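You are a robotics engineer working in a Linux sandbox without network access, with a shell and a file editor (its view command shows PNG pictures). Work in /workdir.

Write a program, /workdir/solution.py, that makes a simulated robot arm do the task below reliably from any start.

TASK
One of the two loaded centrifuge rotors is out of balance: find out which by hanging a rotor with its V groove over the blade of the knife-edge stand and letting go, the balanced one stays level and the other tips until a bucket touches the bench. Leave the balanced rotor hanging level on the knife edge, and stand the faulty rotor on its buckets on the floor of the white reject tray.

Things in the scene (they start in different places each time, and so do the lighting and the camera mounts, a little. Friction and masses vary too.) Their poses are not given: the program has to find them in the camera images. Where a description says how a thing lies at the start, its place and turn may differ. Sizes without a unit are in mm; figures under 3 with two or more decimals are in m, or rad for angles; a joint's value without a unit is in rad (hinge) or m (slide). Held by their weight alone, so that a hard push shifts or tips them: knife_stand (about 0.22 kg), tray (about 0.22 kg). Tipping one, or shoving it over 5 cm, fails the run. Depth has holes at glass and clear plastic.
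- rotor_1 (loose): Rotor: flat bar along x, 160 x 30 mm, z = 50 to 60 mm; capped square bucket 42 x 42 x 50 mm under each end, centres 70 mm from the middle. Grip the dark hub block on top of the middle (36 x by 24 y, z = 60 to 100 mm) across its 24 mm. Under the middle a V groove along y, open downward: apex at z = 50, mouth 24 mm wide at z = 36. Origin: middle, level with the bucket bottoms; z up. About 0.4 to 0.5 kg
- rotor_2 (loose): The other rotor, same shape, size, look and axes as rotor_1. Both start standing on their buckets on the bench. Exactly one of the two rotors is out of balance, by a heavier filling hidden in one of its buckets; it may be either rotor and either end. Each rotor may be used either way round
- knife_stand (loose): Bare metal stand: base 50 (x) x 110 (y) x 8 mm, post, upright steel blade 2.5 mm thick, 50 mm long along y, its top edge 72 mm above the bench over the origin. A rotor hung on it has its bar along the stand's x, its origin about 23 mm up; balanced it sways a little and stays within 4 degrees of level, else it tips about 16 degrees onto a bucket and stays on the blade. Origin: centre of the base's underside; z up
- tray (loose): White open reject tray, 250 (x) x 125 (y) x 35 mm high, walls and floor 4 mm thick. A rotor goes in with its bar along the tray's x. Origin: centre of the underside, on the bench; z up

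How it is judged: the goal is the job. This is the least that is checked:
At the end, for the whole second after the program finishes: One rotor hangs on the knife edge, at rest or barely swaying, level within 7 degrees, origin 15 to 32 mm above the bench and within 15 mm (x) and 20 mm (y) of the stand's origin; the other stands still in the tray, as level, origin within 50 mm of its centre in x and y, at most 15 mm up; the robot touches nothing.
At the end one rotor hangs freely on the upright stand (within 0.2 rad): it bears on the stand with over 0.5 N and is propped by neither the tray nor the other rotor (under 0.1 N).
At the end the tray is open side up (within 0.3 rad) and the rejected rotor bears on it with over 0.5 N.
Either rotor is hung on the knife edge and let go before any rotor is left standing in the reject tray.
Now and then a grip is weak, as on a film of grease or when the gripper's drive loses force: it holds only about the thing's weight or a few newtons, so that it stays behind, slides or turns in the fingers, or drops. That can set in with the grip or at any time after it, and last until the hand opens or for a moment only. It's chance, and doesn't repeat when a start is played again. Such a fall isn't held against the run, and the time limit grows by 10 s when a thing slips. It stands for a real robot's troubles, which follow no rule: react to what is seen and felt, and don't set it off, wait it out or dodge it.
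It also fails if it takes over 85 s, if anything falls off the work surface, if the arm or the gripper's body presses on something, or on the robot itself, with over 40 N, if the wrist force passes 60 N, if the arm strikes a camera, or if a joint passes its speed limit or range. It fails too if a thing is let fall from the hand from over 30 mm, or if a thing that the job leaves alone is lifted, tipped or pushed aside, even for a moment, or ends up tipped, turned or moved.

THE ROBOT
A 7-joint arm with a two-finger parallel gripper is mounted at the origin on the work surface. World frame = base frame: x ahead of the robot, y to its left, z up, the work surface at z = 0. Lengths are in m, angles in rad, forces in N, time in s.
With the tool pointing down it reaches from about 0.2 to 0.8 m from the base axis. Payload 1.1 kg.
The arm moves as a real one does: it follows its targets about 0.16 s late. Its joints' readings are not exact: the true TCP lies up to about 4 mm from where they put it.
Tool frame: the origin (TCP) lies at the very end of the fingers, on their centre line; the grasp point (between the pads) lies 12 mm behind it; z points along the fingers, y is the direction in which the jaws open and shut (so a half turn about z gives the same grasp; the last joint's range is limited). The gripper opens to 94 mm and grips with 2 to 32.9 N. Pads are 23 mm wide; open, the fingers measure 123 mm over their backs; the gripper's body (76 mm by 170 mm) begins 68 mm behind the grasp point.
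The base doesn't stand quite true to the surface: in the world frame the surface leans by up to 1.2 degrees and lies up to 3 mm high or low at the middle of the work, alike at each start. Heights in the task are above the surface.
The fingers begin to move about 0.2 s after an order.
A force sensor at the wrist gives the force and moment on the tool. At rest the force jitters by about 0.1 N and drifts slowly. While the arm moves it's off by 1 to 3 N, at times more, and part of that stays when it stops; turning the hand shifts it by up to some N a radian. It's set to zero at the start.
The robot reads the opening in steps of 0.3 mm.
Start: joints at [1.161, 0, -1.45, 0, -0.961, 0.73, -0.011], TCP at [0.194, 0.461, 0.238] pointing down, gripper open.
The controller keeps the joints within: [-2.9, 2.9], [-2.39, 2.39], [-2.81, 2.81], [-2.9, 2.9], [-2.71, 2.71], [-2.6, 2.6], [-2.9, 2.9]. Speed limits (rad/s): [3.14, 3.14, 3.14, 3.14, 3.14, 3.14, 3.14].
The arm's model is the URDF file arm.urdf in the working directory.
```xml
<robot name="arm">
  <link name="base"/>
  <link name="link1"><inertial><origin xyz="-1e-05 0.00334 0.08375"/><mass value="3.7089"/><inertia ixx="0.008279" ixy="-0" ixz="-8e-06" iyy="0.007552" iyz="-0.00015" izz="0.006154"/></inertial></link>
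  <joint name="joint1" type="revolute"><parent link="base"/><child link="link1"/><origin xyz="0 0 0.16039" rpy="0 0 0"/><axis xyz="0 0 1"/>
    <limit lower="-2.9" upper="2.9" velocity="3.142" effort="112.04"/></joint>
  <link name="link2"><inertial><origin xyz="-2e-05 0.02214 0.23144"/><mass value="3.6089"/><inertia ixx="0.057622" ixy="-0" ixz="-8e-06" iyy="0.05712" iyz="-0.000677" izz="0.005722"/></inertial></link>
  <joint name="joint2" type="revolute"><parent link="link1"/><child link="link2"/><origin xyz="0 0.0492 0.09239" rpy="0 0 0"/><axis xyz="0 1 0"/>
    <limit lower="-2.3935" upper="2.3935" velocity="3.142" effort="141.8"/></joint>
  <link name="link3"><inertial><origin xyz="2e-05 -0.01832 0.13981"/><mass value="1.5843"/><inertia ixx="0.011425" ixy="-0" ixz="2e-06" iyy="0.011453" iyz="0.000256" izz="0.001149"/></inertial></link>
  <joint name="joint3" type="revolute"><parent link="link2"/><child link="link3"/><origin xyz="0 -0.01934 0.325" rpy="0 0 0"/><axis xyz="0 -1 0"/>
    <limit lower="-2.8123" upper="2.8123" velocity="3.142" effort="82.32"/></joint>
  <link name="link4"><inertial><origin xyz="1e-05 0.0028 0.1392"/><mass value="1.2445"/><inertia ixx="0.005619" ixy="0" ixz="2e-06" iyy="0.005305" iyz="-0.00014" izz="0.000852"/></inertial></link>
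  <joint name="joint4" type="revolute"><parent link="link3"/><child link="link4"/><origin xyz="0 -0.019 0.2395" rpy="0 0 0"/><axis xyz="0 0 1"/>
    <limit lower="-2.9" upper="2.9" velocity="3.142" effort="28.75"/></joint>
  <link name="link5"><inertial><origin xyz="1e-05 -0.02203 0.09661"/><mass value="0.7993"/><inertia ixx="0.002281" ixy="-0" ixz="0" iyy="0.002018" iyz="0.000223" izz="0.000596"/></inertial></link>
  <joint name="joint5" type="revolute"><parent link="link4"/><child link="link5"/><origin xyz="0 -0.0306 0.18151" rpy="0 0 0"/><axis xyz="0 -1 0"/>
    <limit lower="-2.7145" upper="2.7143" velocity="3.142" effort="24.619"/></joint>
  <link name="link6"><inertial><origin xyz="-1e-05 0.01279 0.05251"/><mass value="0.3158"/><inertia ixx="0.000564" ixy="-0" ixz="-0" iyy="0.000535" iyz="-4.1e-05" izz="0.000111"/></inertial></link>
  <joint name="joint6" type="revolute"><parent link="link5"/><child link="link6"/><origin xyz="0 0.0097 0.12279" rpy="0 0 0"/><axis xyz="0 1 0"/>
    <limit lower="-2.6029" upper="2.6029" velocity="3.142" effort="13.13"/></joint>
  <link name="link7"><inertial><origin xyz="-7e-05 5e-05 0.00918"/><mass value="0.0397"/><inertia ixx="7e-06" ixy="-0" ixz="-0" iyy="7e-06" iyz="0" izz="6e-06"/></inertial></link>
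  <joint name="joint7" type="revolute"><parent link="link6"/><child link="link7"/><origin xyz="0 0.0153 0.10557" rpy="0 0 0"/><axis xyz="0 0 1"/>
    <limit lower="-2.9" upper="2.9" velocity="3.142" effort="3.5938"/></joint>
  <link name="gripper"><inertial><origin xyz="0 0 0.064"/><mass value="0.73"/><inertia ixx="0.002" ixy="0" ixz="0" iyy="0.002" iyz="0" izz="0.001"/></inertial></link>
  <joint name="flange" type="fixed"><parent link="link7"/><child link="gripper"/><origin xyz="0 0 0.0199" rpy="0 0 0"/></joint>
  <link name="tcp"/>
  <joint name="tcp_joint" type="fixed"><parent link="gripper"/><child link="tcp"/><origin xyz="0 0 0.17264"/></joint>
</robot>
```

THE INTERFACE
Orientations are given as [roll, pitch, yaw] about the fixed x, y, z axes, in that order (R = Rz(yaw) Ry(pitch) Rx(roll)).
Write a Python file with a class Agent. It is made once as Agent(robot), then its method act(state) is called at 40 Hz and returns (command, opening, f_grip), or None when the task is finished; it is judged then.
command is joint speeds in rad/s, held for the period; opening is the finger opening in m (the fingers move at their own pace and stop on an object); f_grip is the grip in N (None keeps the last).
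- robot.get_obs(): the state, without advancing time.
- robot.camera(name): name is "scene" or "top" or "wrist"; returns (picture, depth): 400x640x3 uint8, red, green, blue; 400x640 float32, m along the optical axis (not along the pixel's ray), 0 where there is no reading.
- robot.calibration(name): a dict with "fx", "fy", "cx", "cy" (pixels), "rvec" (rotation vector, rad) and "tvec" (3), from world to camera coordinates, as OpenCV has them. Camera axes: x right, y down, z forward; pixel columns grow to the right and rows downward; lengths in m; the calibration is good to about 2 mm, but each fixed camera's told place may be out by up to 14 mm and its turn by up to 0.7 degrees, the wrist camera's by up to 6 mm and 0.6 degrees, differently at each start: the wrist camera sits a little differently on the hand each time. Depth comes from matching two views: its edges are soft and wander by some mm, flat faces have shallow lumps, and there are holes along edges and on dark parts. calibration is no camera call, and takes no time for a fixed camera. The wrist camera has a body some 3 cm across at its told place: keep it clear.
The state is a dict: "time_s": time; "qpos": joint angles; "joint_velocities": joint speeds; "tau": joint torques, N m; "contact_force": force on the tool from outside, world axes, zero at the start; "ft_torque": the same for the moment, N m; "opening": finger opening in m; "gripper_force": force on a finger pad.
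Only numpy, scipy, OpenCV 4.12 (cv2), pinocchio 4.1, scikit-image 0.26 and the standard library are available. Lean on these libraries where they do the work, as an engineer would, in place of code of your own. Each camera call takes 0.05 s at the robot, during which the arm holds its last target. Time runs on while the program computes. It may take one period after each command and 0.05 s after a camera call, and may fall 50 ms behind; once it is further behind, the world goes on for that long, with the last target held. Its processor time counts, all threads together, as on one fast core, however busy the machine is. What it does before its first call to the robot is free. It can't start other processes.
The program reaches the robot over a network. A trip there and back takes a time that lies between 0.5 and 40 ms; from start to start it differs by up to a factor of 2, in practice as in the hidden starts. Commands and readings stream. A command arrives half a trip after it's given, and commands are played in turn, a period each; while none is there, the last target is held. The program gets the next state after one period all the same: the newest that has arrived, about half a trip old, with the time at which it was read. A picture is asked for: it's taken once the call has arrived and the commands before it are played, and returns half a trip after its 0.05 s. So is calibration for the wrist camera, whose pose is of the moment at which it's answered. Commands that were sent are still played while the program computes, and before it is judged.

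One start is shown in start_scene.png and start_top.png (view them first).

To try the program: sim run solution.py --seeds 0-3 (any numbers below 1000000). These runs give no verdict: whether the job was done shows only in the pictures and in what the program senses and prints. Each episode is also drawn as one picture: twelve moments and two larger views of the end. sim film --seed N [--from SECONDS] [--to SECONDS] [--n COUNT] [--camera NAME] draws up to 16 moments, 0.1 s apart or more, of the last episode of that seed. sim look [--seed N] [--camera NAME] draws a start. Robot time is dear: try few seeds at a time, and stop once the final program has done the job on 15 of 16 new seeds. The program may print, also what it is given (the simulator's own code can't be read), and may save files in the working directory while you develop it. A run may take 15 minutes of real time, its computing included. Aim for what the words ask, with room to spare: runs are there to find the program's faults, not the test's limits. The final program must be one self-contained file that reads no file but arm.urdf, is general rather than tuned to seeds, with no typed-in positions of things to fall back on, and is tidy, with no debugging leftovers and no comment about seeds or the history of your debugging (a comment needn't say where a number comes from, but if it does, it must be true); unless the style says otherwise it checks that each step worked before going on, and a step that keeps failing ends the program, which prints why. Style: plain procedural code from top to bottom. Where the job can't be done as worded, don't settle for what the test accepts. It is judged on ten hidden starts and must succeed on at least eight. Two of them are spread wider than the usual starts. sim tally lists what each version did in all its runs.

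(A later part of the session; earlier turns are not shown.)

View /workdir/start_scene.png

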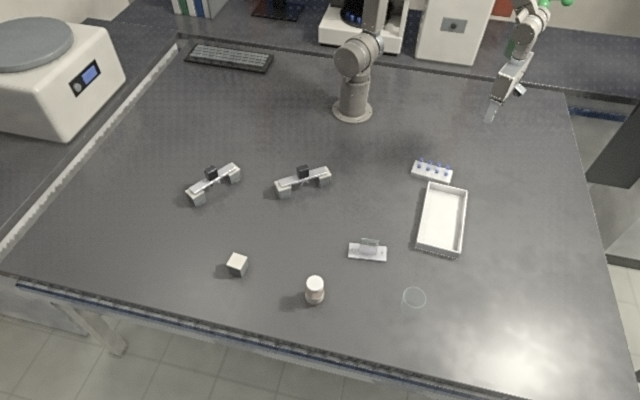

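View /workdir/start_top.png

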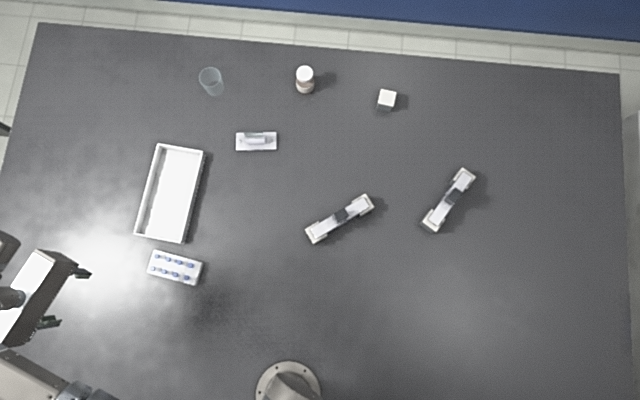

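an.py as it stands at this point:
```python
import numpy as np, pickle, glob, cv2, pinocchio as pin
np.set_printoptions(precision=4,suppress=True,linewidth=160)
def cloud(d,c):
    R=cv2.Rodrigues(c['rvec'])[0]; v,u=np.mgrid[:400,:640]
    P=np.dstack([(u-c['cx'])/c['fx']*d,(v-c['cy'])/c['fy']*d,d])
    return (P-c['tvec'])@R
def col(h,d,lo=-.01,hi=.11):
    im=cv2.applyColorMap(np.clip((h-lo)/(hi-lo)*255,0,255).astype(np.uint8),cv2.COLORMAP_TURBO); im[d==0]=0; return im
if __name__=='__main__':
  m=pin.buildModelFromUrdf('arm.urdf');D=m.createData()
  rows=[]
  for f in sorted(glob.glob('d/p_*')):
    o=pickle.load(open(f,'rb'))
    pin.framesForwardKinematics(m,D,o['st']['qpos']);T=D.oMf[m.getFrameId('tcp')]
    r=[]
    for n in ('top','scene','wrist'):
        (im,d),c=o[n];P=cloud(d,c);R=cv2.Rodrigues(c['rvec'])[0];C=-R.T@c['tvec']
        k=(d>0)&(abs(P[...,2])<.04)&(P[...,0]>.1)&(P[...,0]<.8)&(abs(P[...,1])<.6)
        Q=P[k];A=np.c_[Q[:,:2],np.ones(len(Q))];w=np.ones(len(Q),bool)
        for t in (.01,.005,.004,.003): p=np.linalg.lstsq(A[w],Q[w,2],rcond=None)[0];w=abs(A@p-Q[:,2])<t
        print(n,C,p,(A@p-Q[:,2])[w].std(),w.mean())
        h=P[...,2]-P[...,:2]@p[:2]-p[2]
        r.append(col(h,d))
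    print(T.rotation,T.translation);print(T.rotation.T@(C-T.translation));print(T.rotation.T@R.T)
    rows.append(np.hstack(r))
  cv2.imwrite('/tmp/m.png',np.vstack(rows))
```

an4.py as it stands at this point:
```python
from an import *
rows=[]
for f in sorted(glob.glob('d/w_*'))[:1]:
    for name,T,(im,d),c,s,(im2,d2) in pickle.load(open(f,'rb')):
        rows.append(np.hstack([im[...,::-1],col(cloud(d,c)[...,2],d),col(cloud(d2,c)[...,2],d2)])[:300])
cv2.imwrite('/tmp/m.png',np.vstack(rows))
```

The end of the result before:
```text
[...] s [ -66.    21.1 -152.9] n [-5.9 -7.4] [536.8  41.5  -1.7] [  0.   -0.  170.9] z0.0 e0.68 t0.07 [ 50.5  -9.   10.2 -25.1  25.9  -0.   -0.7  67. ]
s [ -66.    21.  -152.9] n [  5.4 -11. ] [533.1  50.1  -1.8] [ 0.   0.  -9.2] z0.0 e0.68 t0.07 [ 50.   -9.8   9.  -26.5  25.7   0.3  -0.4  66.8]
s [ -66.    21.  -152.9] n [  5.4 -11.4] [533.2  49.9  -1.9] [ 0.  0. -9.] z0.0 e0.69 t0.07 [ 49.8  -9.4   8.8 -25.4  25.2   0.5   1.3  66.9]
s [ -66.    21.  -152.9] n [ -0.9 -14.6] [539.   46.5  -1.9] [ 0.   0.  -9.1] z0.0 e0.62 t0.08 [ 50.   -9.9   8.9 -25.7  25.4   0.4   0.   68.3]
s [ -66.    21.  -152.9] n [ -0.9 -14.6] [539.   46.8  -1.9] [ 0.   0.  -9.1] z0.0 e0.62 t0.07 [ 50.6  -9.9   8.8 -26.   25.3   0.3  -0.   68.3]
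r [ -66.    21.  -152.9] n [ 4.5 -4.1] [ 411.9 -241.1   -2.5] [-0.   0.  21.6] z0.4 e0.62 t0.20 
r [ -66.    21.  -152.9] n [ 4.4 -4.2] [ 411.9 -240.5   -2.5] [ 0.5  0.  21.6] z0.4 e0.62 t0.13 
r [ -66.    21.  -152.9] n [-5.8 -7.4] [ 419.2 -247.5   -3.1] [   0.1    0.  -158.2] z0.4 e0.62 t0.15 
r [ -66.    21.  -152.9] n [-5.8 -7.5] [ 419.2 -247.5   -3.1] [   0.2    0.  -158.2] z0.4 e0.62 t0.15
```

```bash
cd /workdir; cat > solution.py <<'E'
"""Test a centrifuge rotor on a knife edge; keep the balanced one there, reject the other.

The top camera finds the things roughly and the wrist camera measures them closely.
Every step that takes robot time is a generator that yields one command per period.
Poses are 4x4 matrices in the bench frame (z = 0 on the surface) unless said otherwise.
"""
from itertools import product
from types import SimpleNamespace

import cv2
import numpy as np
import pinocchio as pin
from numpy.linalg import inv, norm
from scipy import ndimage
from scipy.interpolate import interp1d
from scipy.optimize import least_squares

# Arm and gripper
DT = 0.025
MODEL = pin.buildModelFromUrdf("arm.urdf")
DATA = MODEL.createData()
TCP = MODEL.getFrameId("tcp")
JOINT_RANGE = MODEL.upperPositionLimit - 0.1
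POSTURE = np.array([0.0, 0.0, -1.45, 0.0, -0.96, 0.73, 0.0])
REACH = (0.22, 0.78)
OPEN = 0.06
GRIP_FORCE = 32.0

# Paces: tool speed in m/s, joint speed in rad/s
TRAVEL = (0.5, 2.0)
CARRY = (0.22, 1.0)
APPROACH = (0.1, 1.0)
GENTLE = (0.05, 0.4)

# Heights and margins
LOOK_HEIGHT = 0.17
GRIP_HEIGHT = 0.071
BAR_TOP = 0.06
GROOVE_APEX = 0.05
GROOVE_MOUTH = 0.036
HALF_LENGTH = 0.091
HUB_WIDTH = 0.024
BLADE_TOP = 0.072
TRAY_FLOOR = 0.004
CLEARANCE = 0.016
ATTEMPTS = 4

# Solid models, one box a row: centre, then size. Later rows cover earlier ones from above.
ROTOR = 1e-3 * np.array([[70, 0, 27, 42, 42, 54], [-70, 0, 27, 42, 42, 54],
                         [0, 0, 55, 160, 30, 10], [0, 0, 80, 36, 24, 40]])
STAND = 1e-3 * np.array([[0, 0, 4, 50, 110, 8], [0, 0, 26, 18, 50, 52], [0, 0, 62, 2.5, 50, 20]])
TRAY = 1e-3 * np.array([[0, 0, 2, 250, 125, 4],
                        [123, 0, 17.5, 4, 125, 35], [-123, 0, 17.5, 4, 125, 35],
                        [0, 60.5, 17.5, 250, 4, 35], [0, -60.5, 17.5, 250, 4, 35]])
# Seen from afar, the tray's thin walls are smeared into a low, wide rim.
TRAY_FROM_AFAR = 1e-3 * np.array([[0, 0, 10, 256, 131, 20], [0, 0, 2, 236, 111, 4]])

# Height maps
CELL = 0.005
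GRID = np.moveaxis(np.mgrid[0:0.92:CELL, -0.75:0.75:CELL], 0, -1)


class Failure(Exception):
    """The job cannot go on."""


class Retry(Exception):
    """This attempt at moving a rotor went wrong."""


# ---------------------------------------------------------------- geometry

def pose(x=0.0, y=0.0, z=0.0, yaw=0.0, pitch=0.0, roll=0.0):
    T = np.eye(4)
    T[:3, :3] = pin.rpy.rpyToMatrix(float(roll), float(pitch), float(yaw))
    T[:3, 3] = x, y, z
    return T


DOWN = pose(roll=np.pi)
HALF_TURN = pose(yaw=np.pi)
QUARTER_TURN = pose(yaw=np.pi / 2)
GRIP = pose(z=GRIP_HEIGHT) @ DOWN


def transform(T, points):
    return np.asarray(points) @ T[:3, :3].T + T[:3, 3]


def wrap(angle):
    return (angle + np.pi) % (2 * np.pi) - np.pi


def yaw_of(T):
    return np.arctan2(T[1, 0], T[0, 0])


def tilt_of(T):
    """Angle between the pose's z axis and the vertical, in degrees."""
    return np.degrees(np.arccos(np.clip(T[2, 2], -1, 1)))


def upright(T, z=0.0):
    return pose(T[0, 3], T[1, 3], z, yaw_of(T))


def distance_to(boxes, T, points):
    """Signed distance of the points from a solid model at pose T."""
    gap = abs(transform(inv(T), points)[:, None] - boxes[:, :3]) - boxes[:, 3:] / 2
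    return (norm(np.maximum(gap, 0), axis=2) + np.minimum(gap.max(2), 0)).min(1)


# ---------------------------------------------------------------- kinematics and motion

def forward(q):
    pin.framesForwardKinematics(MODEL, DATA, q)
    return DATA.oMf[TCP].homogeneous.copy()


def tool_pose(ctx, q):
    return inv(ctx.bench) @ forward(q)


def joints_for(ctx, tool, guess=None):
    """Joint angles near the start posture for a tool pose, or None if it is out of reach."""
    goal = ctx.bench @ tool
    if guess is None:
        guess = POSTURE.copy()
        guess[0] = np.arctan2(goal[1, 3], goal[0, 3])
        guess[6] = wrap(guess[0] + np.pi - yaw_of(goal))
    q = guess.copy()
    for _ in range(60):
        now = forward(q)
        error = np.r_[goal[:3, 3] - now[:3, 3], pin.log3(goal[:3, :3] @ now[:3, :3].T)]
        J = pin.computeFrameJacobian(MODEL, DATA, q, TCP, pin.LOCAL_WORLD_ALIGNED)
        pull = 0.5 * (POSTURE - q) * [0, 1, 1, 1, 1, 1, 0]
        step = pull + J.T @ np.linalg.solve(J @ J.T + 1e-7 * np.eye(6), error - J @ pull)
        if norm(step) < 1e-5:
            break
        q += step * min(1.0, 0.3 / norm(step))
    return q if norm(error) < 1e-3 and (abs(q) < JOINT_RANGE).all() else None


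def handier_way(ctx, thing, tool_on_thing):
    """Of a thing's two half-turn-equivalent poses, the one that suits the last joint best."""
    options = []
    for T in (thing, thing @ HALF_TURN):
        q = joints_for(ctx, T @ tool_on_thing)
        if q is not None and abs(q[6]) < JOINT_RANGE[6] - 0.3:
            options.append((abs(q[6] - ctx.target[6]) + 0.3 * abs(q[6]), T))
    if not options:
        raise Failure(f"the place {thing[:2, 3].round(2)} is out of reach")
    return min(options, key=lambda option: option[0])[1]


def command(ctx, q):
    """Spend one period taking the joint targets to q, and notice a lost grip."""
    speed = (q - ctx.target) / DT
    ctx.target = q
    yield speed, ctx.opening, GRIP_FORCE
    if ctx.held is not None and ctx.state["opening"] < HUB_WIDTH - 0.006:
        ctx.held = None
        raise Retry("the rotor slipped out of the fingers")


def pause(ctx, seconds):
    """Hold still; return the upward force on the tool at the end."""
    forces = []
    for _ in range(round(seconds / DT)):
        yield from command(ctx, ctx.target)
        forces.append(ctx.state["contact_force"][2])
    return np.mean(forces[-4:])


def settle(ctx):
    """Let the arm catch up with its target."""
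    for _ in range(30):
        yield from command(ctx, ctx.target)
        if abs(ctx.state["qpos"] - ctx.target).max() < 0.006 \
                and abs(ctx.state["joint_velocities"]).max() < 0.02:
            break


def joint_path(ctx, tools):
    """Joint angles along straight lines through the given tool poses."""
    path = [ctx.target]
    for tool in tools:
        first, last = path[-1], joints_for(ctx, tool)
        if last is None:
            raise Failure(f"the place {tool[:3, 3].round(2)} is out of reach")
        start = tool_pose(ctx, first)[:3, 3]
        for s in np.linspace(0, 1, 2 + int(norm(tool[:3, 3] - start) / 0.02))[1:-1]:
            guess = first + s * (last - first)
            between = tool_pose(ctx, guess)
            between[:3, 3] = start + s * (tool[:3, 3] - start)
            between[:2, 3] *= max(1.0, REACH[0] / norm(between[:2, 3]))
            q = joints_for(ctx, between, guess)
            path.append(guess if q is None else q)
        path.append(last)
    return np.array(path)


def move(ctx, tools, pace, force_limit=12.0):
    """Move smoothly through the tool poses; stop and return False on meeting resistance."""
    path = joint_path(ctx, tools)
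    places = np.array([forward(q)[:3, 3] for q in path])
    spans = np.maximum(norm(np.diff(places, axis=0), axis=1) / pace[0],
                       abs(np.diff(path, axis=0)).max(1) / pace[1])
    times = np.r_[0, np.cumsum(spans + 1e-6)]
    samples = interp1d(times, path, axis=0)(np.linspace(0, times[-1], int(times[-1] / DT) + 2))
    window = np.hanning(21)
    samples = np.pad(samples, ((8, 9), (0, 0)), mode="edge")
    samples = ndimage.convolve1d(samples, window / window.sum(), axis=0, mode="nearest")
    free = ctx.state["contact_force"][2]
    for i, q in enumerate(samples):
        yield from command(ctx, q)
        if ctx.state["contact_force"][2] - free > force_limit:
            # The targets run ahead of the arm: take them back to where it is.
            for earlier in samples[max(i - 9, 0):i][::-1]:
                yield from command(ctx, earlier)
            return False
    return True


def travel(ctx, tool):
    """Take the empty hand to a pose above the things, rising first if it is low."""
    now = tool_pose(ctx, ctx.target)
    rise = max(LOOK_HEIGHT - 0.01 - now[2, 3], 0.0)
    if not (yield from move(ctx, [pose(z=rise) @ now, tool], TRAVEL, 25.0)):
        raise Failure("the hand ran into something")
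    yield from settle(ctx)


# ---------------------------------------------------------------- perception

def camera_pose(calibration):
    T = np.eye(4)
    T[:3, :3] = cv2.Rodrigues(np.asarray(calibration["rvec"], float))[0]
    T[:3, 3] = np.ravel(calibration["tvec"])
    return inv(T)


def unproject(depth, calibration, mask):
    rows, columns = np.nonzero(mask & (depth > 0))
    z = depth[rows, columns]
    return np.c_[(columns - calibration["cx"]) / calibration["fx"] * z,
                 (rows - calibration["cy"]) / calibration["fy"] * z, z]


def fit_bench(points):
    """The bench frame in the world, from world points that lie mostly on the bench."""
    near = points[::7]
    near = near[(abs(near[:, 2]) < 0.04) & (near[:, 0] > 0) & (norm(near[:, :2], axis=1) < 0.85)]
    if len(near) < 200:
        raise Failure("the camera does not see the bench")
    A = np.c_[near[:, :2], np.ones(len(near))]
    error = near[:, 2] - np.median(near[:, 2])
    for tolerance in (0.015, 0.008, 0.005, 0.003, 0.002, 0.002):
        keep = abs(error) < tolerance
        plane = np.linalg.lstsq(A[keep], near[keep, 2], rcond=None)[0]
        error = near[:, 2] - A @ plane
    return pose(z=plane[2], pitch=-np.arctan(plane[0]), roll=np.arctan(plane[1]))


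def wrist_points(ctx):
    """Wrist camera points, less the gripper, in the tool frame; and the tool's world pose."""
    depth = ctx.robot.camera("wrist")[1]
    calibration = ctx.robot.calibration("wrist")
    close = ((depth > 0) & (depth < 0.11)).astype(np.uint8)
    clear = cv2.dilate(close, np.ones((15, 15))) == 0
    clear[::2, ::2] = clear[1::2, 1::2] = False
    points = transform(ctx.mount, unproject(depth, calibration, clear))
    return points, camera_pose(calibration) @ inv(ctx.told_mount)


def cell_of(xy):
    cells = np.rint((xy - GRID[0, 0]) / CELL).astype(int)
    return tuple(np.moveaxis(np.clip(cells, 0, np.array(GRID.shape[:2]) - 1), -1, 0))


def height_map(points):
    """Mean height of the points around each cell; zero where there are none."""
    inside = ((points[:, :2] > GRID[0, 0]) & (points[:, :2] < GRID[-1, -1])).all(1)
    shape = GRID.shape[:2]
    cells = np.ravel_multi_index(cell_of(points[inside, :2]), shape)
    total, count = (ndimage.gaussian_filter(
        np.bincount(cells, weights, np.prod(shape)).reshape(shape).astype(np.float32), 0.6)
        for weights in (points[inside, 2], None))
    return total / np.maximum(count, 0.2)


def draw(boxes, T, grid, grow=0.0):
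    """Height map of an upright solid model, widened by `grow` on every side."""
    local = (grid - T[:2, 3]) @ upright(T)[:2, :2]
    heights = np.zeros(grid.shape[:2], np.float32)
    for box in boxes:
        inset = box[3:5] / 2 + grow - abs(local - box[:2])
        heights += np.clip(inset / CELL + 0.5, 0, 1).prod(2) * (box[2] + box[5] / 2 - heights)
    return heights


def search(heights, boxes, near=None, radius=0.0):
    """Upright pose at which a model fits a height map best, and its misfit (0 is perfect)."""
    extent = norm(abs(boxes[:, :2]) + boxes[:, 3:5] / 2, axis=1).max() + 0.015
    half = int(extent / CELL)
    patch = np.moveaxis(np.mgrid[-half:half + 1, -half:half + 1], 0, -1) * CELL
    grid = GRID
    if near is not None:
        low, high = cell_of(near - radius - extent), cell_of(near + radius + extent)
        crop = np.s_[low[0]:high[0] + 1, low[1]:high[1] + 1]
        heights, grid = heights[crop].copy(), GRID[crop]
    yaws = np.linspace(0, np.pi, 24, endpoint=False)
    misfits = []
    for yaw in yaws:
        template = cv2.GaussianBlur(draw(boxes, pose(yaw=yaw), patch), (0, 0), 0.8)
        window = cv2.dilate((template > 0.002).astype(np.float32), np.ones((3, 3)))
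        excess = cv2.filter2D(heights ** 2, -1, window) - 2 * cv2.filter2D(heights, -1, template)
        misfits.append(1 + excess / (template ** 2).sum())
    misfits = np.array(misfits)
    if near is not None:
        misfits[:, norm(grid - near, axis=2) > radius] = np.inf
    turn, row, column = np.unravel_index(misfits.argmin(), misfits.shape)
    return pose(*grid[row, column], 0, yaws[turn]), misfits.min()


def fit(boxes, points, T, freedoms=("x", "y", "yaw")):
    """Refine a model's pose; also return the share of the nearby points that lie on it."""
    def shifted(values):
        return T @ pose(**dict(zip(freedoms, values)))

    def residuals(values):
        return distance_to(boxes, shifted(values), near)

    points = points[(points[:, 2] > 0.006) & (norm(points[:, :2] - T[:2, 3], axis=1) < 0.17)]
    points = points[::len(points) // 2500 + 1]
    for gate, noise in ((0.025, 0.005), (0.006, 0.002)):
        near = points[distance_to(boxes, T, points) < gate]
        if len(near) < 100:
            return T, 0.0
        near = near[::len(near) // 1200 + 1]
        T = shifted(least_squares(residuals, np.zeros(len(freedoms)), loss="soft_l1",
                                  f_scale=noise, x_scale="jac", ftol=1e-3, max_nfev=15).x)
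    gaps = distance_to(boxes, T, points)
    return T, np.sum(abs(gaps) < 0.003) / max(np.sum(gaps < 0.015), 100)


def survey(ctx):
    """Find the stand, the tray, the rotors and the clutter with the top camera."""
    calibration = ctx.robot.calibration("top")
    camera = camera_pose(calibration)
    frames = np.array([ctx.robot.camera("top")[1] for _ in range(2)])
    depth = frames.sum(0) / np.maximum((frames > 0).sum(0), 1)
    points = transform(camera, unproject(depth, calibration, True))
    ctx.bench = fit_bench(points)
    points = transform(inv(ctx.bench), points)
    points = points[(points[:, 2] > -0.02) & (points[:, 2] < 0.2)]
    heights = height_map(points)

    found = []
    for name, boxes, limit in (("first rotor", ROTOR, 0.35), ("second rotor", ROTOR, 0.35),
                               ("tray", TRAY_FROM_AFAR, 0.6), ("stand", STAND, 0.35)):
        T, misfit = search(heights, boxes)
        if misfit > limit:
            raise Failure(f"the top camera does not show the {name}")
        heights[draw(boxes, T, GRID, 0.018) > 0] = 0
        found.append(T)
    ctx.rotors, ctx.stand = found[:2], found[3]
    ctx.tray = fit(TRAY, points[points[:, 2] > 0.012], found[2])[0]

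    # Small parts read too low, and glass shows only as a hole: allow for both.
    ctx.clutter = np.where(heights > 0.015, heights + 0.03, 0)
    holes = ndimage.binary_opening(depth == 0, np.ones((7, 7)))
    camera = inv(ctx.bench) @ camera
    rays = unproject(np.ones_like(depth), calibration, holes) @ camera[:3, :3].T
    for z in (0.0, 0.06):
        ctx.clutter[cell_of(camera[:2, 3] + rays[:, :2] * (z - camera[2, 3]) / rays[:, 2:])] = 0.12


def look_at(ctx, place, height=LOOK_HEIGHT):
    """Look down on a place with the wrist camera, the picture's width along its y axis."""
    over = pose(z=height) @ DOWN @ pose(0.005 - ctx.mount[0, 3], -ctx.mount[1, 3])
    yield from travel(ctx, handier_way(ctx, upright(place), over) @ over)
    points, tool = wrist_points(ctx)
    points = transform(tool, points)
    bench = fit_bench(points)
    points = transform(inv(bench), points)
    return SimpleNamespace(points=points[points[:, 2] < 0.14], tool=tool, bench=bench)


def measure_stand(ctx, turn=0.0):
    for _ in range(ATTEMPTS):
        view = yield from look_at(ctx, ctx.stand @ pose(yaw=turn))
        rough, misfit = search(height_map(view.points), STAND, ctx.stand[:2, 3], 0.06)
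        ctx.stand, share = fit(STAND, view.points, rough)
        if misfit < 0.35 and share > 0.7:
            return view
    raise Failure("the wrist camera does not show the stand upright and empty")


def calibrate(ctx):
    """Correct the wrist camera's mount so that two views of the stand agree."""
    surveyed = ctx.stand
    sightings = []
    for turn in (np.pi / 2, 0.0):
        view = yield from measure_stand(ctx, turn)
        sightings.append((view.tool, inv(view.tool @ ctx.told_mount) @ view.bench @ ctx.stand))

    def mount(values):
        return pose(values[0], values[1], pitch=values[2], roll=values[3]) @ ctx.told_mount

    def disagreement(values):
        first, second = (tool @ mount(values) @ seen for tool, seen in sightings)
        return (first - second)[:2, 2:].ravel()

    ctx.mount = mount(least_squares(disagreement, np.zeros(4)).x)
    if norm((ctx.mount - ctx.told_mount)[:3, 3]) > 0.015:
        raise Failure("the two views of the stand cannot be made to agree")
    tool, seen = sightings[-1]
    ctx.bench = tool @ ctx.mount @ seen @ inv(ctx.stand)

    # The top camera's error at the stand applies to all else that it saw.
    shift = (ctx.stand - surveyed)[:2, 3]
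    ctx.tray = pose(*shift) @ ctx.tray
    ctx.rotors = [pose(*shift) @ rotor for rotor in ctx.rotors]
    ctx.clutter = ndimage.shift(ctx.clutter, shift / CELL, order=0)


def measure_rotor(ctx, index):
    """Measure a rotor's full pose near where it was last known to be."""
    for attempt in range(ATTEMPTS):
        expected = ctx.rotors[index]
        view = yield from look_at(ctx, upright(expected) @ QUARTER_TURN,
                                  LOOK_HEIGHT + 0.03 * attempt)
        points = view.points[view.points[:, 2] > 0.012]
        points = points[distance_to(ROTOR, ctx.rotors[1 - index], points) > 0.012]
        rough = search(height_map(points), ROTOR, expected[:2, 3], 0.12)[0]
        rough = upright(rough, expected[2, 3])
        rotor, share = fit(ROTOR, points, rough, ("x", "y", "z", "yaw", "pitch", "roll"))
        if share < 0.7:
            ctx.rotors[index] = rough
            continue
        ctx.rotors[index] = rotor
        offset = inv(upright(expected)) @ upright(rotor)
        if abs(offset[1, 3]) + HALF_LENGTH * abs(offset[1, 0]) < 0.04:
            return rotor
    raise Failure("the wrist camera does not show the rotor upright")


def measure_hold(ctx):
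    """Update the rotor's pose in the hand from the bar's end, which the wrist camera sees."""
    points = transform(GRIP, wrist_points(ctx)[0])
    strip = points[(abs(points[:, 1]) < 0.009) & (abs(points[:, 2] - BAR_TOP) < 0.05)][:, ::2]
    bar = strip[(strip[:, 0] > -0.068) & (strip[:, 0] < -0.03)]
    if len(bar) < 50:
        raise Retry("the rotor is not seen in the hand")
    slope, height = least_squares(lambda line: np.polyval(line, bar[:, 0]) - bar[:, 1],
                                  [0, np.median(bar[:, 1])], loss="cauchy", f_scale=0.001).x
    top = pose(z=height, pitch=-np.arctan(slope))
    along, above = ((strip - top[:3:2, 3]) @ top[:3:2, :3:2]).T
    end = np.percentile(along[abs(above) < 0.015], 1)
    rotor = top @ pose(x=end + HALF_LENGTH, z=-BAR_TOP)
    ctx.held = inv(GRIP) @ rotor
    return rotor


# ---------------------------------------------------------------- carrying

def obstacle_map(ctx, index):
    """Heights of all that the given rotor must clear, widened by its half width and a margin."""
    grow = 0.034
    maps = [draw(box[None], T, GRID, grow) for boxes, T in ((STAND, ctx.stand), (TRAY, ctx.tray))
            for box in boxes]
    other = ctx.rotors[1 - index]
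    maps.append(draw(ROTOR + [0, 0, other[2, 3], 0, 0, 0], other, GRID, grow + 0.01))
    disc = cv2.getStructuringElement(cv2.MORPH_ELLIPSE, (21, 21))
    return np.max(maps + [cv2.dilate(ctx.clutter, disc)], axis=0)


def plan_carry(ctx, index, start, goal):
    """Rotor poses from start to above goal: a short curve that stays low, around things."""
    first, last = ctx.target, joints_for(ctx, goal @ inv(ctx.held))
    turn = (last[0] - first[0]) - (last[6] - first[6])
    turn += wrap(yaw_of(goal) - yaw_of(start) - turn)

    s = np.linspace(0, 1, 60)
    bezier = np.c_[(1 - s) ** 3, 3 * s * (1 - s) ** 2, 3 * s ** 2 * (1 - s), s ** 3]
    handles = [np.zeros(2)] + [length * np.array([np.cos(angle), np.sin(angle)])
                               for length in (0.12, 0.3) for angle in np.arange(8) * np.pi / 4]
    a, b = start[:2, 3], goal[:2, 3]
    curves = bezier @ np.array([[a, a + u, b + v, b] for u, v in product(handles, handles)])
    strides = norm(np.gradient(curves, axis=1), axis=2)
    radii = norm(curves, axis=2)
    overreach = np.maximum(np.maximum(REACH[0] + 0.06 - radii, radii - REACH[1]), 0).max(1)

    obstacles = obstacle_map(ctx, index)
    stations = np.linspace(-0.075, 0.075, 7)
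    underside = np.where(abs(stations) > 0.06, 0.0, GROOVE_MOUTH)
    plans = []
    for begin, end in ((0.0, 0.5), (0.15, 0.85), (0.5, 1.0)):
        yaws = yaw_of(start) + turn * np.clip((s - begin) / (end - begin), 0, 1)
        bars = stations[:, None] * np.c_[np.cos(yaws), np.sin(yaws)][:, None]
        needed = (obstacles[cell_of(curves[:, :, None] + bars)] - underside).max(2)
        costs = (strides * (1 + 40 * needed)).sum(1) + 3 * needed.max(1) + 100 * overreach
        best = costs.argmin()
        plans.append((costs[best], curves[best], yaws, needed[best], strides[best]))
    _, curve, yaws, needed, stride = min(plans, key=lambda plan: plan[0])

    # Ramp up to each obstacle in good time, and down again after it.
    along = np.cumsum(stride + HALF_LENGTH * abs(np.gradient(yaws)))
    away = np.maximum(abs(along[:, None] - along) - 0.02, 0)
    heights = np.maximum((needed - away).max(1), goal[2, 3] - away[-1]) + CLEARANCE
    heights = np.maximum(heights, start[2, 3] - 0.2 * away[0])
    return [pose(*xy, z, yaw) for xy, z, yaw in zip(curve, heights, yaws)]


def grip(ctx, rotor):
    """Close the fingers on a rotor's hub; return its pose the way round that it is held."""
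    rotor = handier_way(ctx, rotor, GRIP)
    above = rotor @ pose(z=0.055) @ GRIP
    yield from travel(ctx, above)
    if not (yield from move(ctx, [rotor @ GRIP], APPROACH, 6.0)):
        raise Retry("the fingers met something on the way to the hub")
    ctx.empty_force = yield from pause(ctx, 0.2)
    ctx.opening = 0.0
    for _ in range(60):
        yield from command(ctx, ctx.target)
        if ctx.state["gripper_force"] > 0.8 * GRIP_FORCE:
            break
    yield from pause(ctx, 0.1)
    if abs(ctx.state["opening"] - HUB_WIDTH) > 0.003:
        raise Retry("the fingers did not close on the hub")
    ctx.held = inv(GRIP)
    return rotor


def lift(ctx, rotor):
    """Raise the rotor a little, levelling it, and check that it came along."""
    x, y, z = transform(rotor, [0, 0, GROOVE_APEX])
    raised = pose(x, y, z - GROOVE_APEX + 0.018, yaw_of(rotor))
    yield from move(ctx, [raised @ GRIP], GENTLE)
    weight = ctx.empty_force - (yield from pause(ctx, 0.25))
    hold = measure_hold(ctx)
    if weight < 2.5 or hold[2, 3] < -0.008 or tilt_of(hold) > 6:
        yield from lower(ctx, rotor)
        raise Retry("the rotor slid in the fingers")
    return raised


def lower(ctx, goal):
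    """Lower the rotor until its weight is off the hand; return its height above the goal."""
    seat = goal @ inv(ctx.held)
    if tool_pose(ctx, ctx.target)[2, 3] > seat[2, 3] + 0.006:
        yield from move(ctx, [pose(z=0.006) @ seat], GENTLE, 3.0)
    tool = tool_pose(ctx, ctx.target)
    resting = 0
    for _ in range(160):
        load = ctx.empty_force - ctx.state["contact_force"][2]
        resting = resting + 1 if load < 1.0 else 0
        if resting >= 10 or tool[2, 3] < seat[2, 3] - 0.015:
            break
        tool[2, 3] -= np.clip(0.002 * load, -0.01, 0.01) * DT
        q = joints_for(ctx, tool, ctx.target)
        yield from command(ctx, ctx.target if q is None else q)
    if not resting:
        raise Failure("nothing takes the rotor's weight where it should rest")
    return tool_pose(ctx, ctx.state["qpos"])[2, 3] - seat[2, 3]


def release(ctx):
    """Open the fingers and draw them back from the hub."""
    ctx.held = None
    ctx.opening = OPEN
    for _ in range(80):
        yield from command(ctx, ctx.target)
        if ctx.state["opening"] > OPEN - 0.01:
            return
    raise Failure("the fingers do not open")


def transfer(ctx, index, goal):
    """Pick a measured rotor up and set it down at the goal."""
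    rotor = yield from grip(ctx, ctx.rotors[index])
    raised = yield from lift(ctx, rotor)
    goal = handier_way(ctx, goal, GRIP)
    route = plan_carry(ctx, index, raised, goal)
    if not (yield from move(ctx, [T @ GRIP for T in route], CARRY)):
        raise Failure("the rotor ran into something")
    yield from settle(ctx)
    measure_hold(ctx)
    gap = yield from lower(ctx, goal)
    ctx.rotors[index] = goal
    yield from release(ctx)


def job(ctx):
    survey(ctx)
    yield from calibrate(ctx)
    first = int(np.argmin([norm((rotor - ctx.stand)[:2, 3]) for rotor in ctx.rotors]))
    second = 1 - first
    yield from measure_rotor(ctx, first)
    yield from transfer(ctx, first, upright(ctx.stand, BLADE_TOP - GROOVE_APEX))
    rotor = yield from measure_rotor(ctx, first)
    if tilt_of(rotor) < 9:
        yield from measure_rotor(ctx, second)
        yield from transfer(ctx, second, upright(ctx.tray, TRAY_FLOOR))
        yield from measure_rotor(ctx, second)
        yield from measure_rotor(ctx, first)
    else:
        yield from transfer(ctx, first, upright(ctx.tray, TRAY_FLOOR))
        yield from measure_rotor(ctx, first)
        yield from measure_stand(ctx)
        yield from measure_rotor(ctx, second)
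        yield from transfer(ctx, second, upright(ctx.stand, BLADE_TOP - GROOVE_APEX))
        for _ in range(8):
            yield from measure_rotor(ctx, second)


class Agent:
    def __init__(self, robot):
        state = robot.get_obs()
        mount = inv(forward(state["qpos"])) @ camera_pose(robot.calibration("wrist"))
        self.ctx = SimpleNamespace(robot=robot, state=state, target=np.array(state["qpos"]),
                                   opening=OPEN, held=None, told_mount=mount, mount=mount)
        self.steps = job(self.ctx)

    def act(self, state):
        self.ctx.state = state
        try:
            return next(self.steps, None)
        except Failure as failure:
            print(f"Stopped: {failure}.")
            return None
E
cat > dbg_tail.py <<'E'

# ---- development instrumentation
import pickle as _pk, time as _tm
_C=[None];_LOG=[];_ID=_tm.time_ns()%10**9;_PICS=[]
def _f(x):
    if isinstance(x,np.ndarray) and x.shape==(4,4): return '[%.1f %.1f %.1f | r%.1f p%.1f y%.1f]'%(*x[:3,3]*1e3,*np.degrees(pin.rpy.matrixToRpy(x[:3,:3].copy())))
    if isinstance(x,tuple): return ' '.join(_f(y) for y in x)
    if isinstance(x,list): return 'zmax %.0f len %.0f'%(max(T[2,3] for T in x)*1e3,1e3*norm(np.diff([T[:3,3] for T in x],axis=0),axis=1).sum())
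    if isinstance(x,(float,np.floating)): return '%.4f'%x
    return ''
import inspect as _in
def _wrap(n):
    fn=globals()[n]
    def say(r):
        s=_C[0].state
        if n in('fit','search'): print('   ',n,_f(r[1]),end='')
        else: print(' %.1f'%s['time_s'],n,_f(r),_f(_C[0].stand) if n=='measure_stand' else _f(inv(_C[0].told_mount)@_C[0].mount) if n=='calibrate' else '','F',s['contact_force'].round(1),'g%.1f o%.1f'%(s['gripper_force'],s['opening']*1e3))
    if _in.isgeneratorfunction(fn):
        def w(*a,**k):
            _C[0].phase=n
            r=yield from fn(*a,**k);say(r);_C[0].phase='after_'+n;return r
    else:
        def w(*a,**k):
            r=fn(*a,**k);say(r);return r
    globals()[n]=w
for _n in 'survey fit search calibrate measure_stand measure_tray measure_rotor measure_hold plan_carry grip lift lower release'.split():
    if _n in globals(): _wrap(_n)
class _R:
    def __init__(s,r): s.r=r;s.get_obs=r.get_obs
    def camera(s,n):
        o=s.r.camera(n);_PICS.append([n,_C[0].state['time_s'],o,None]);return o
    def calibration(s,n):
        c=s.r.calibration(n)
        if _PICS:_PICS[-1][3]=c
        return c
_A=Agent
class Agent(_A):
    def __init__(s,r): _A.__init__(s,_R(r));_C[0]=s.ctx;s.ctx.phase='';print('id',_ID)
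    def act(s,st):
        o=_A.act(s,st);_LOG.append((st,s.ctx.target,s.ctx.phase))
        if o is None:_pk.dump((_LOG,_PICS),open('d/l_%d.pkl'%_ID,'wb'))
        return o
E
cat solution.py dbg_tail.py > dbg.py; sim run dbg.py --seeds 1-3
```

```text
seed 1: ran (22.93 s, 1.44 s of it while the program computed)
  peaks (forces smoothed over 0.04 s; joint_speed as a share of its limit): {'wrist_N': 5.6, 'joint_speed': 0.64}
  printed:
    id 70905797
        search 0.0532    search 0.1026    search 0.2287    search 0.0921    fit 0.7290 0.0 survey   F [0. 0. 0.] g0.0 o93.9
        search 0.0469    fit 0.9569 2.3 measure_stand  [440.3 298.5 0.0 | r0.0 p-0.0 y10.8] F [ 1.6  3.  -0.1] g0.0 o59.9
        search 0.0465    fit 0.9476 4.2 measure_stand  [438.8 308.8 0.0 | r0.0 p-0.0 y12.1] F [-3.7 -0.4 -0.2] g0.0 o59.9
     4.2 calibrate  [4.9 -3.0 -0.9 | r0.1 p0.1 y0.0] F [-3.7 -0.4 -0.2] g0.0 o59.9
        search 0.1882    fit 0.8940 5.8 measure_rotor [586.5 -79.1 -0.1 | r0.3 p-0.1 y15.5]  F [-6.5  4.5  0.1] g0.0 o59.9
     9.3 grip [586.5 -79.1 -0.1 | r-0.3 p0.1 y-164.5]  F [-3.4 -0.1  0.9] g31.8 o23.8
     10.4 measure_hold [3.7 0.0 0.5 | r-0.0 p-0.1 y0.0]  F [-3.4 -0.5 -5.1] g31.8 o23.8
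     10.4 lift [586.5 -79.4 17.9 | r0.0 p0.0 y-164.5]  F [-3.4 -0.5 -5.1] g31.8 o23.8
     10.4 plan_carry zmax 76 len 449  F [-3.4 -0.5 -5.1] g31.8 o23.8
     13.2 measure_hold [3.9 0.0 0.4 | r0.0 p0.0 y0.0]  F [-3.8 -0.7 -4.9] g31.8 o23.8
     15.8 lower 0.0007  F [-5.1 -1.5  2.8] g31.8 o23.8
     16.1 release   F [-4.  -0.8 -0.1] g0.0 o51.0
        search 0.5725    fit 0.4797    search 0.4413    fit 0.4692    search 0.4468    fit 0.4599    search 0.4526    fit 0.4517Stopped: the wrist camera does not show the rotor upright.
seed 2: ran (23.79 s, 1.38 s of it while the program computed)
  peaks (forces smoothed over 0.04 s; joint_speed as a share of its limit): {'wrist_N': 5.26, 'joint_speed': 0.64}
  printed:
    id 71902738
        search 0.0984    search 0.1362    search 0.2790    search 0.0671    fit 0.7219 0.0 survey   F [0. 0. 0.] g0.0 o93.9
        search 0.0529    fit 0.9542 2.7 measure_stand  [537.3 41.0 0.0 | r0.0 p-0.0 y168.5] F [ 0.4  0.  -0. ] g0.0 o59.9
        search 0.0311    fit 0.9544 4.5 measure_stand  [530.3 45.3 0.0 | r0.0 p-0.0 y171.2] F [-1.7 -0.7  0.4] g0.0 o59.9
     4.5 calibrate  [-0.8 -5.1 -1.4 | r0.0 p-0.3 y-0.1] F [-1.7 -0.7  0.4] g0.0 o59.9
        search 0.2017    fit 0.9110 5.9 measure_rotor [417.4 -245.4 0.2 | r-0.3 p0.0 y22.1]  F [-2.6  0.2  0.3] g0.0 o59.9
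     9.4 grip [417.4 -245.4 0.2 | r0.3 p-0.0 y-157.9]  F [-0.4 -0.4  1.1] g31.4 o24.1
     10.5 measure_hold [7.9 0.0 1.3 | r0.0 p0.0 y0.0]  F [-1.  -0.9 -4.9] g31.5 o24.1
     10.5 lift [417.4 -245.1 18.2 | r0.0 p0.0 y-157.9]  F [-1.  -0.9 -4.9] g31.5 o24.1
     10.5 plan_carry zmax 52 len 325  F [-1.  -0.9 -4.9] g31.5 o24.1
     12.9 measure_hold [8.3 0.0 1.4 | r-0.0 p-0.1 y0.0]  F [-1.7 -0.9 -4.8] g31.5 o24.1
     15.0 lower 0.0018  F [-3.1  0.8  1.8] g31.5 o24.1
     15.3 release   F [-1.9 -0.6  0.1] g0.0 o51.3
        search 0.7005    fit 0.6064    search 0.5406    fit 0.8965    search 0.6457    fit 0.2920    search 0.6816    fit 0.4288Stopped: the wrist camera does not show the rotor upright.
seed 3: ran (25.94 s, 1.36 s of it while the program computed)
  peaks (forces smoothed over 0.04 s; joint_speed as a share of its limit): {'wrist_N': 4.14, 'joint_speed': 0.63}
  printed:
    id 70899437
        search 0.0539    search 0.1162    search 0.1512    search 0.0545    fit 0.8243 0.0 survey   F [0. 0. 0.] g0.0 o93.9
        search 0.0530    fit 0.9577 2.2 measure_stand  [411.7 357.5 0.0 | r0.0 p-0.0 y2.2] F [-0.8  0.  -0.5] g0.0 o59.9
        search 0.0428    fit 0.9496 4.0 measure_stand  [411.5 356.3 0.0 | r0.0 p-0.0 y3.6] F [ 0.5 -1.2 -0.3] g0.0 o59.9
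     4.0 calibrate  [-1.8 1.4 0.2 | r0.2 p0.2 y0.0] F [ 0.5 -1.2 -0.3] g0.0 o59.9
        search 0.1924    fit 0.9037 6.2 measure_rotor [402.1 -258.4 -0.2 | r-0.4 p0.1 y90.4]  F [ 0.3 -1.3 -0.1] g0.0 o59.9
     9.8 grip [402.1 -258.4 -0.2 | r-0.4 p0.1 y90.4]  F [-1.6 -2.5  0.6] g32.0 o23.8
     10.9 measure_hold [1.5 0.0 2.4 | r0.0 p0.0 y0.0]  F [-1.3 -2.4 -4.2] g32.0 o23.8
     10.9 lift [401.7 -258.3 17.8 | r0.0 p-0.0 y90.4]  F [-1.3 -2.4 -4.2] g32.0 o23.8
     10.9 plan_carry zmax 80 len 718  F [-1.3 -2.4 -4.2] g32.0 o23.8
     15.4 measure_hold [1.6 0.0 2.4 | r0.0 p0.0 y0.0]  F [ 0.6 -1.2 -3.9] g32.0 o23.8
     18.3 lower 0.0012  F [-0.8 -1.1  0.9] g32.0 o23.8
     18.6 release   F [ 0.6 -1.6 -0.2] g0.0 o51.0
        search 0.5867    fit 0.5696    search 0.4483    fit 0.6209    search 0.5032    fit 0.4033    search 0.4111    fit 0.5458Stopped: the wrist camera does not show the rotor upright.
seed 1 drawn, picture: /workdir/pics/film_18_1.png
seed 2 drawn, picture: /workdir/pics/film_18_2.png
seed 3 drawn, picture: /workdir/pics/film_18_3.png
3 run
```

View /workdir/pics/film_18_2.png

```bash
cd /workdir; cat > show.py <<'E'
from an import *
import sys
rows=[]
for a in sys.argv[1:]:
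    i,ts=a.split(':');L,P=pickle.load(open(f'd/l_{i}.pkl','rb'))
    for t in ts.split(','):
        n,tt,(im,d),c=min(P,key=lambda p:abs(p[1]-float(t)))
        r=np.hstack([im[...,::-1],col(cloud(d,c)[...,2],d,hi=.13)])[:300].copy();cv2.putText(r,'%s %.1f'%(i,tt),(5,20),0,.6,(0,255,255));rows.append(r)
cv2.imwrite('/tmp/m.png',np.vstack(rows))
E
python3 show.py 71902738:10.5,17 70905797:10.4,18 70899437:10.9,20
```

View /tmp/m.png

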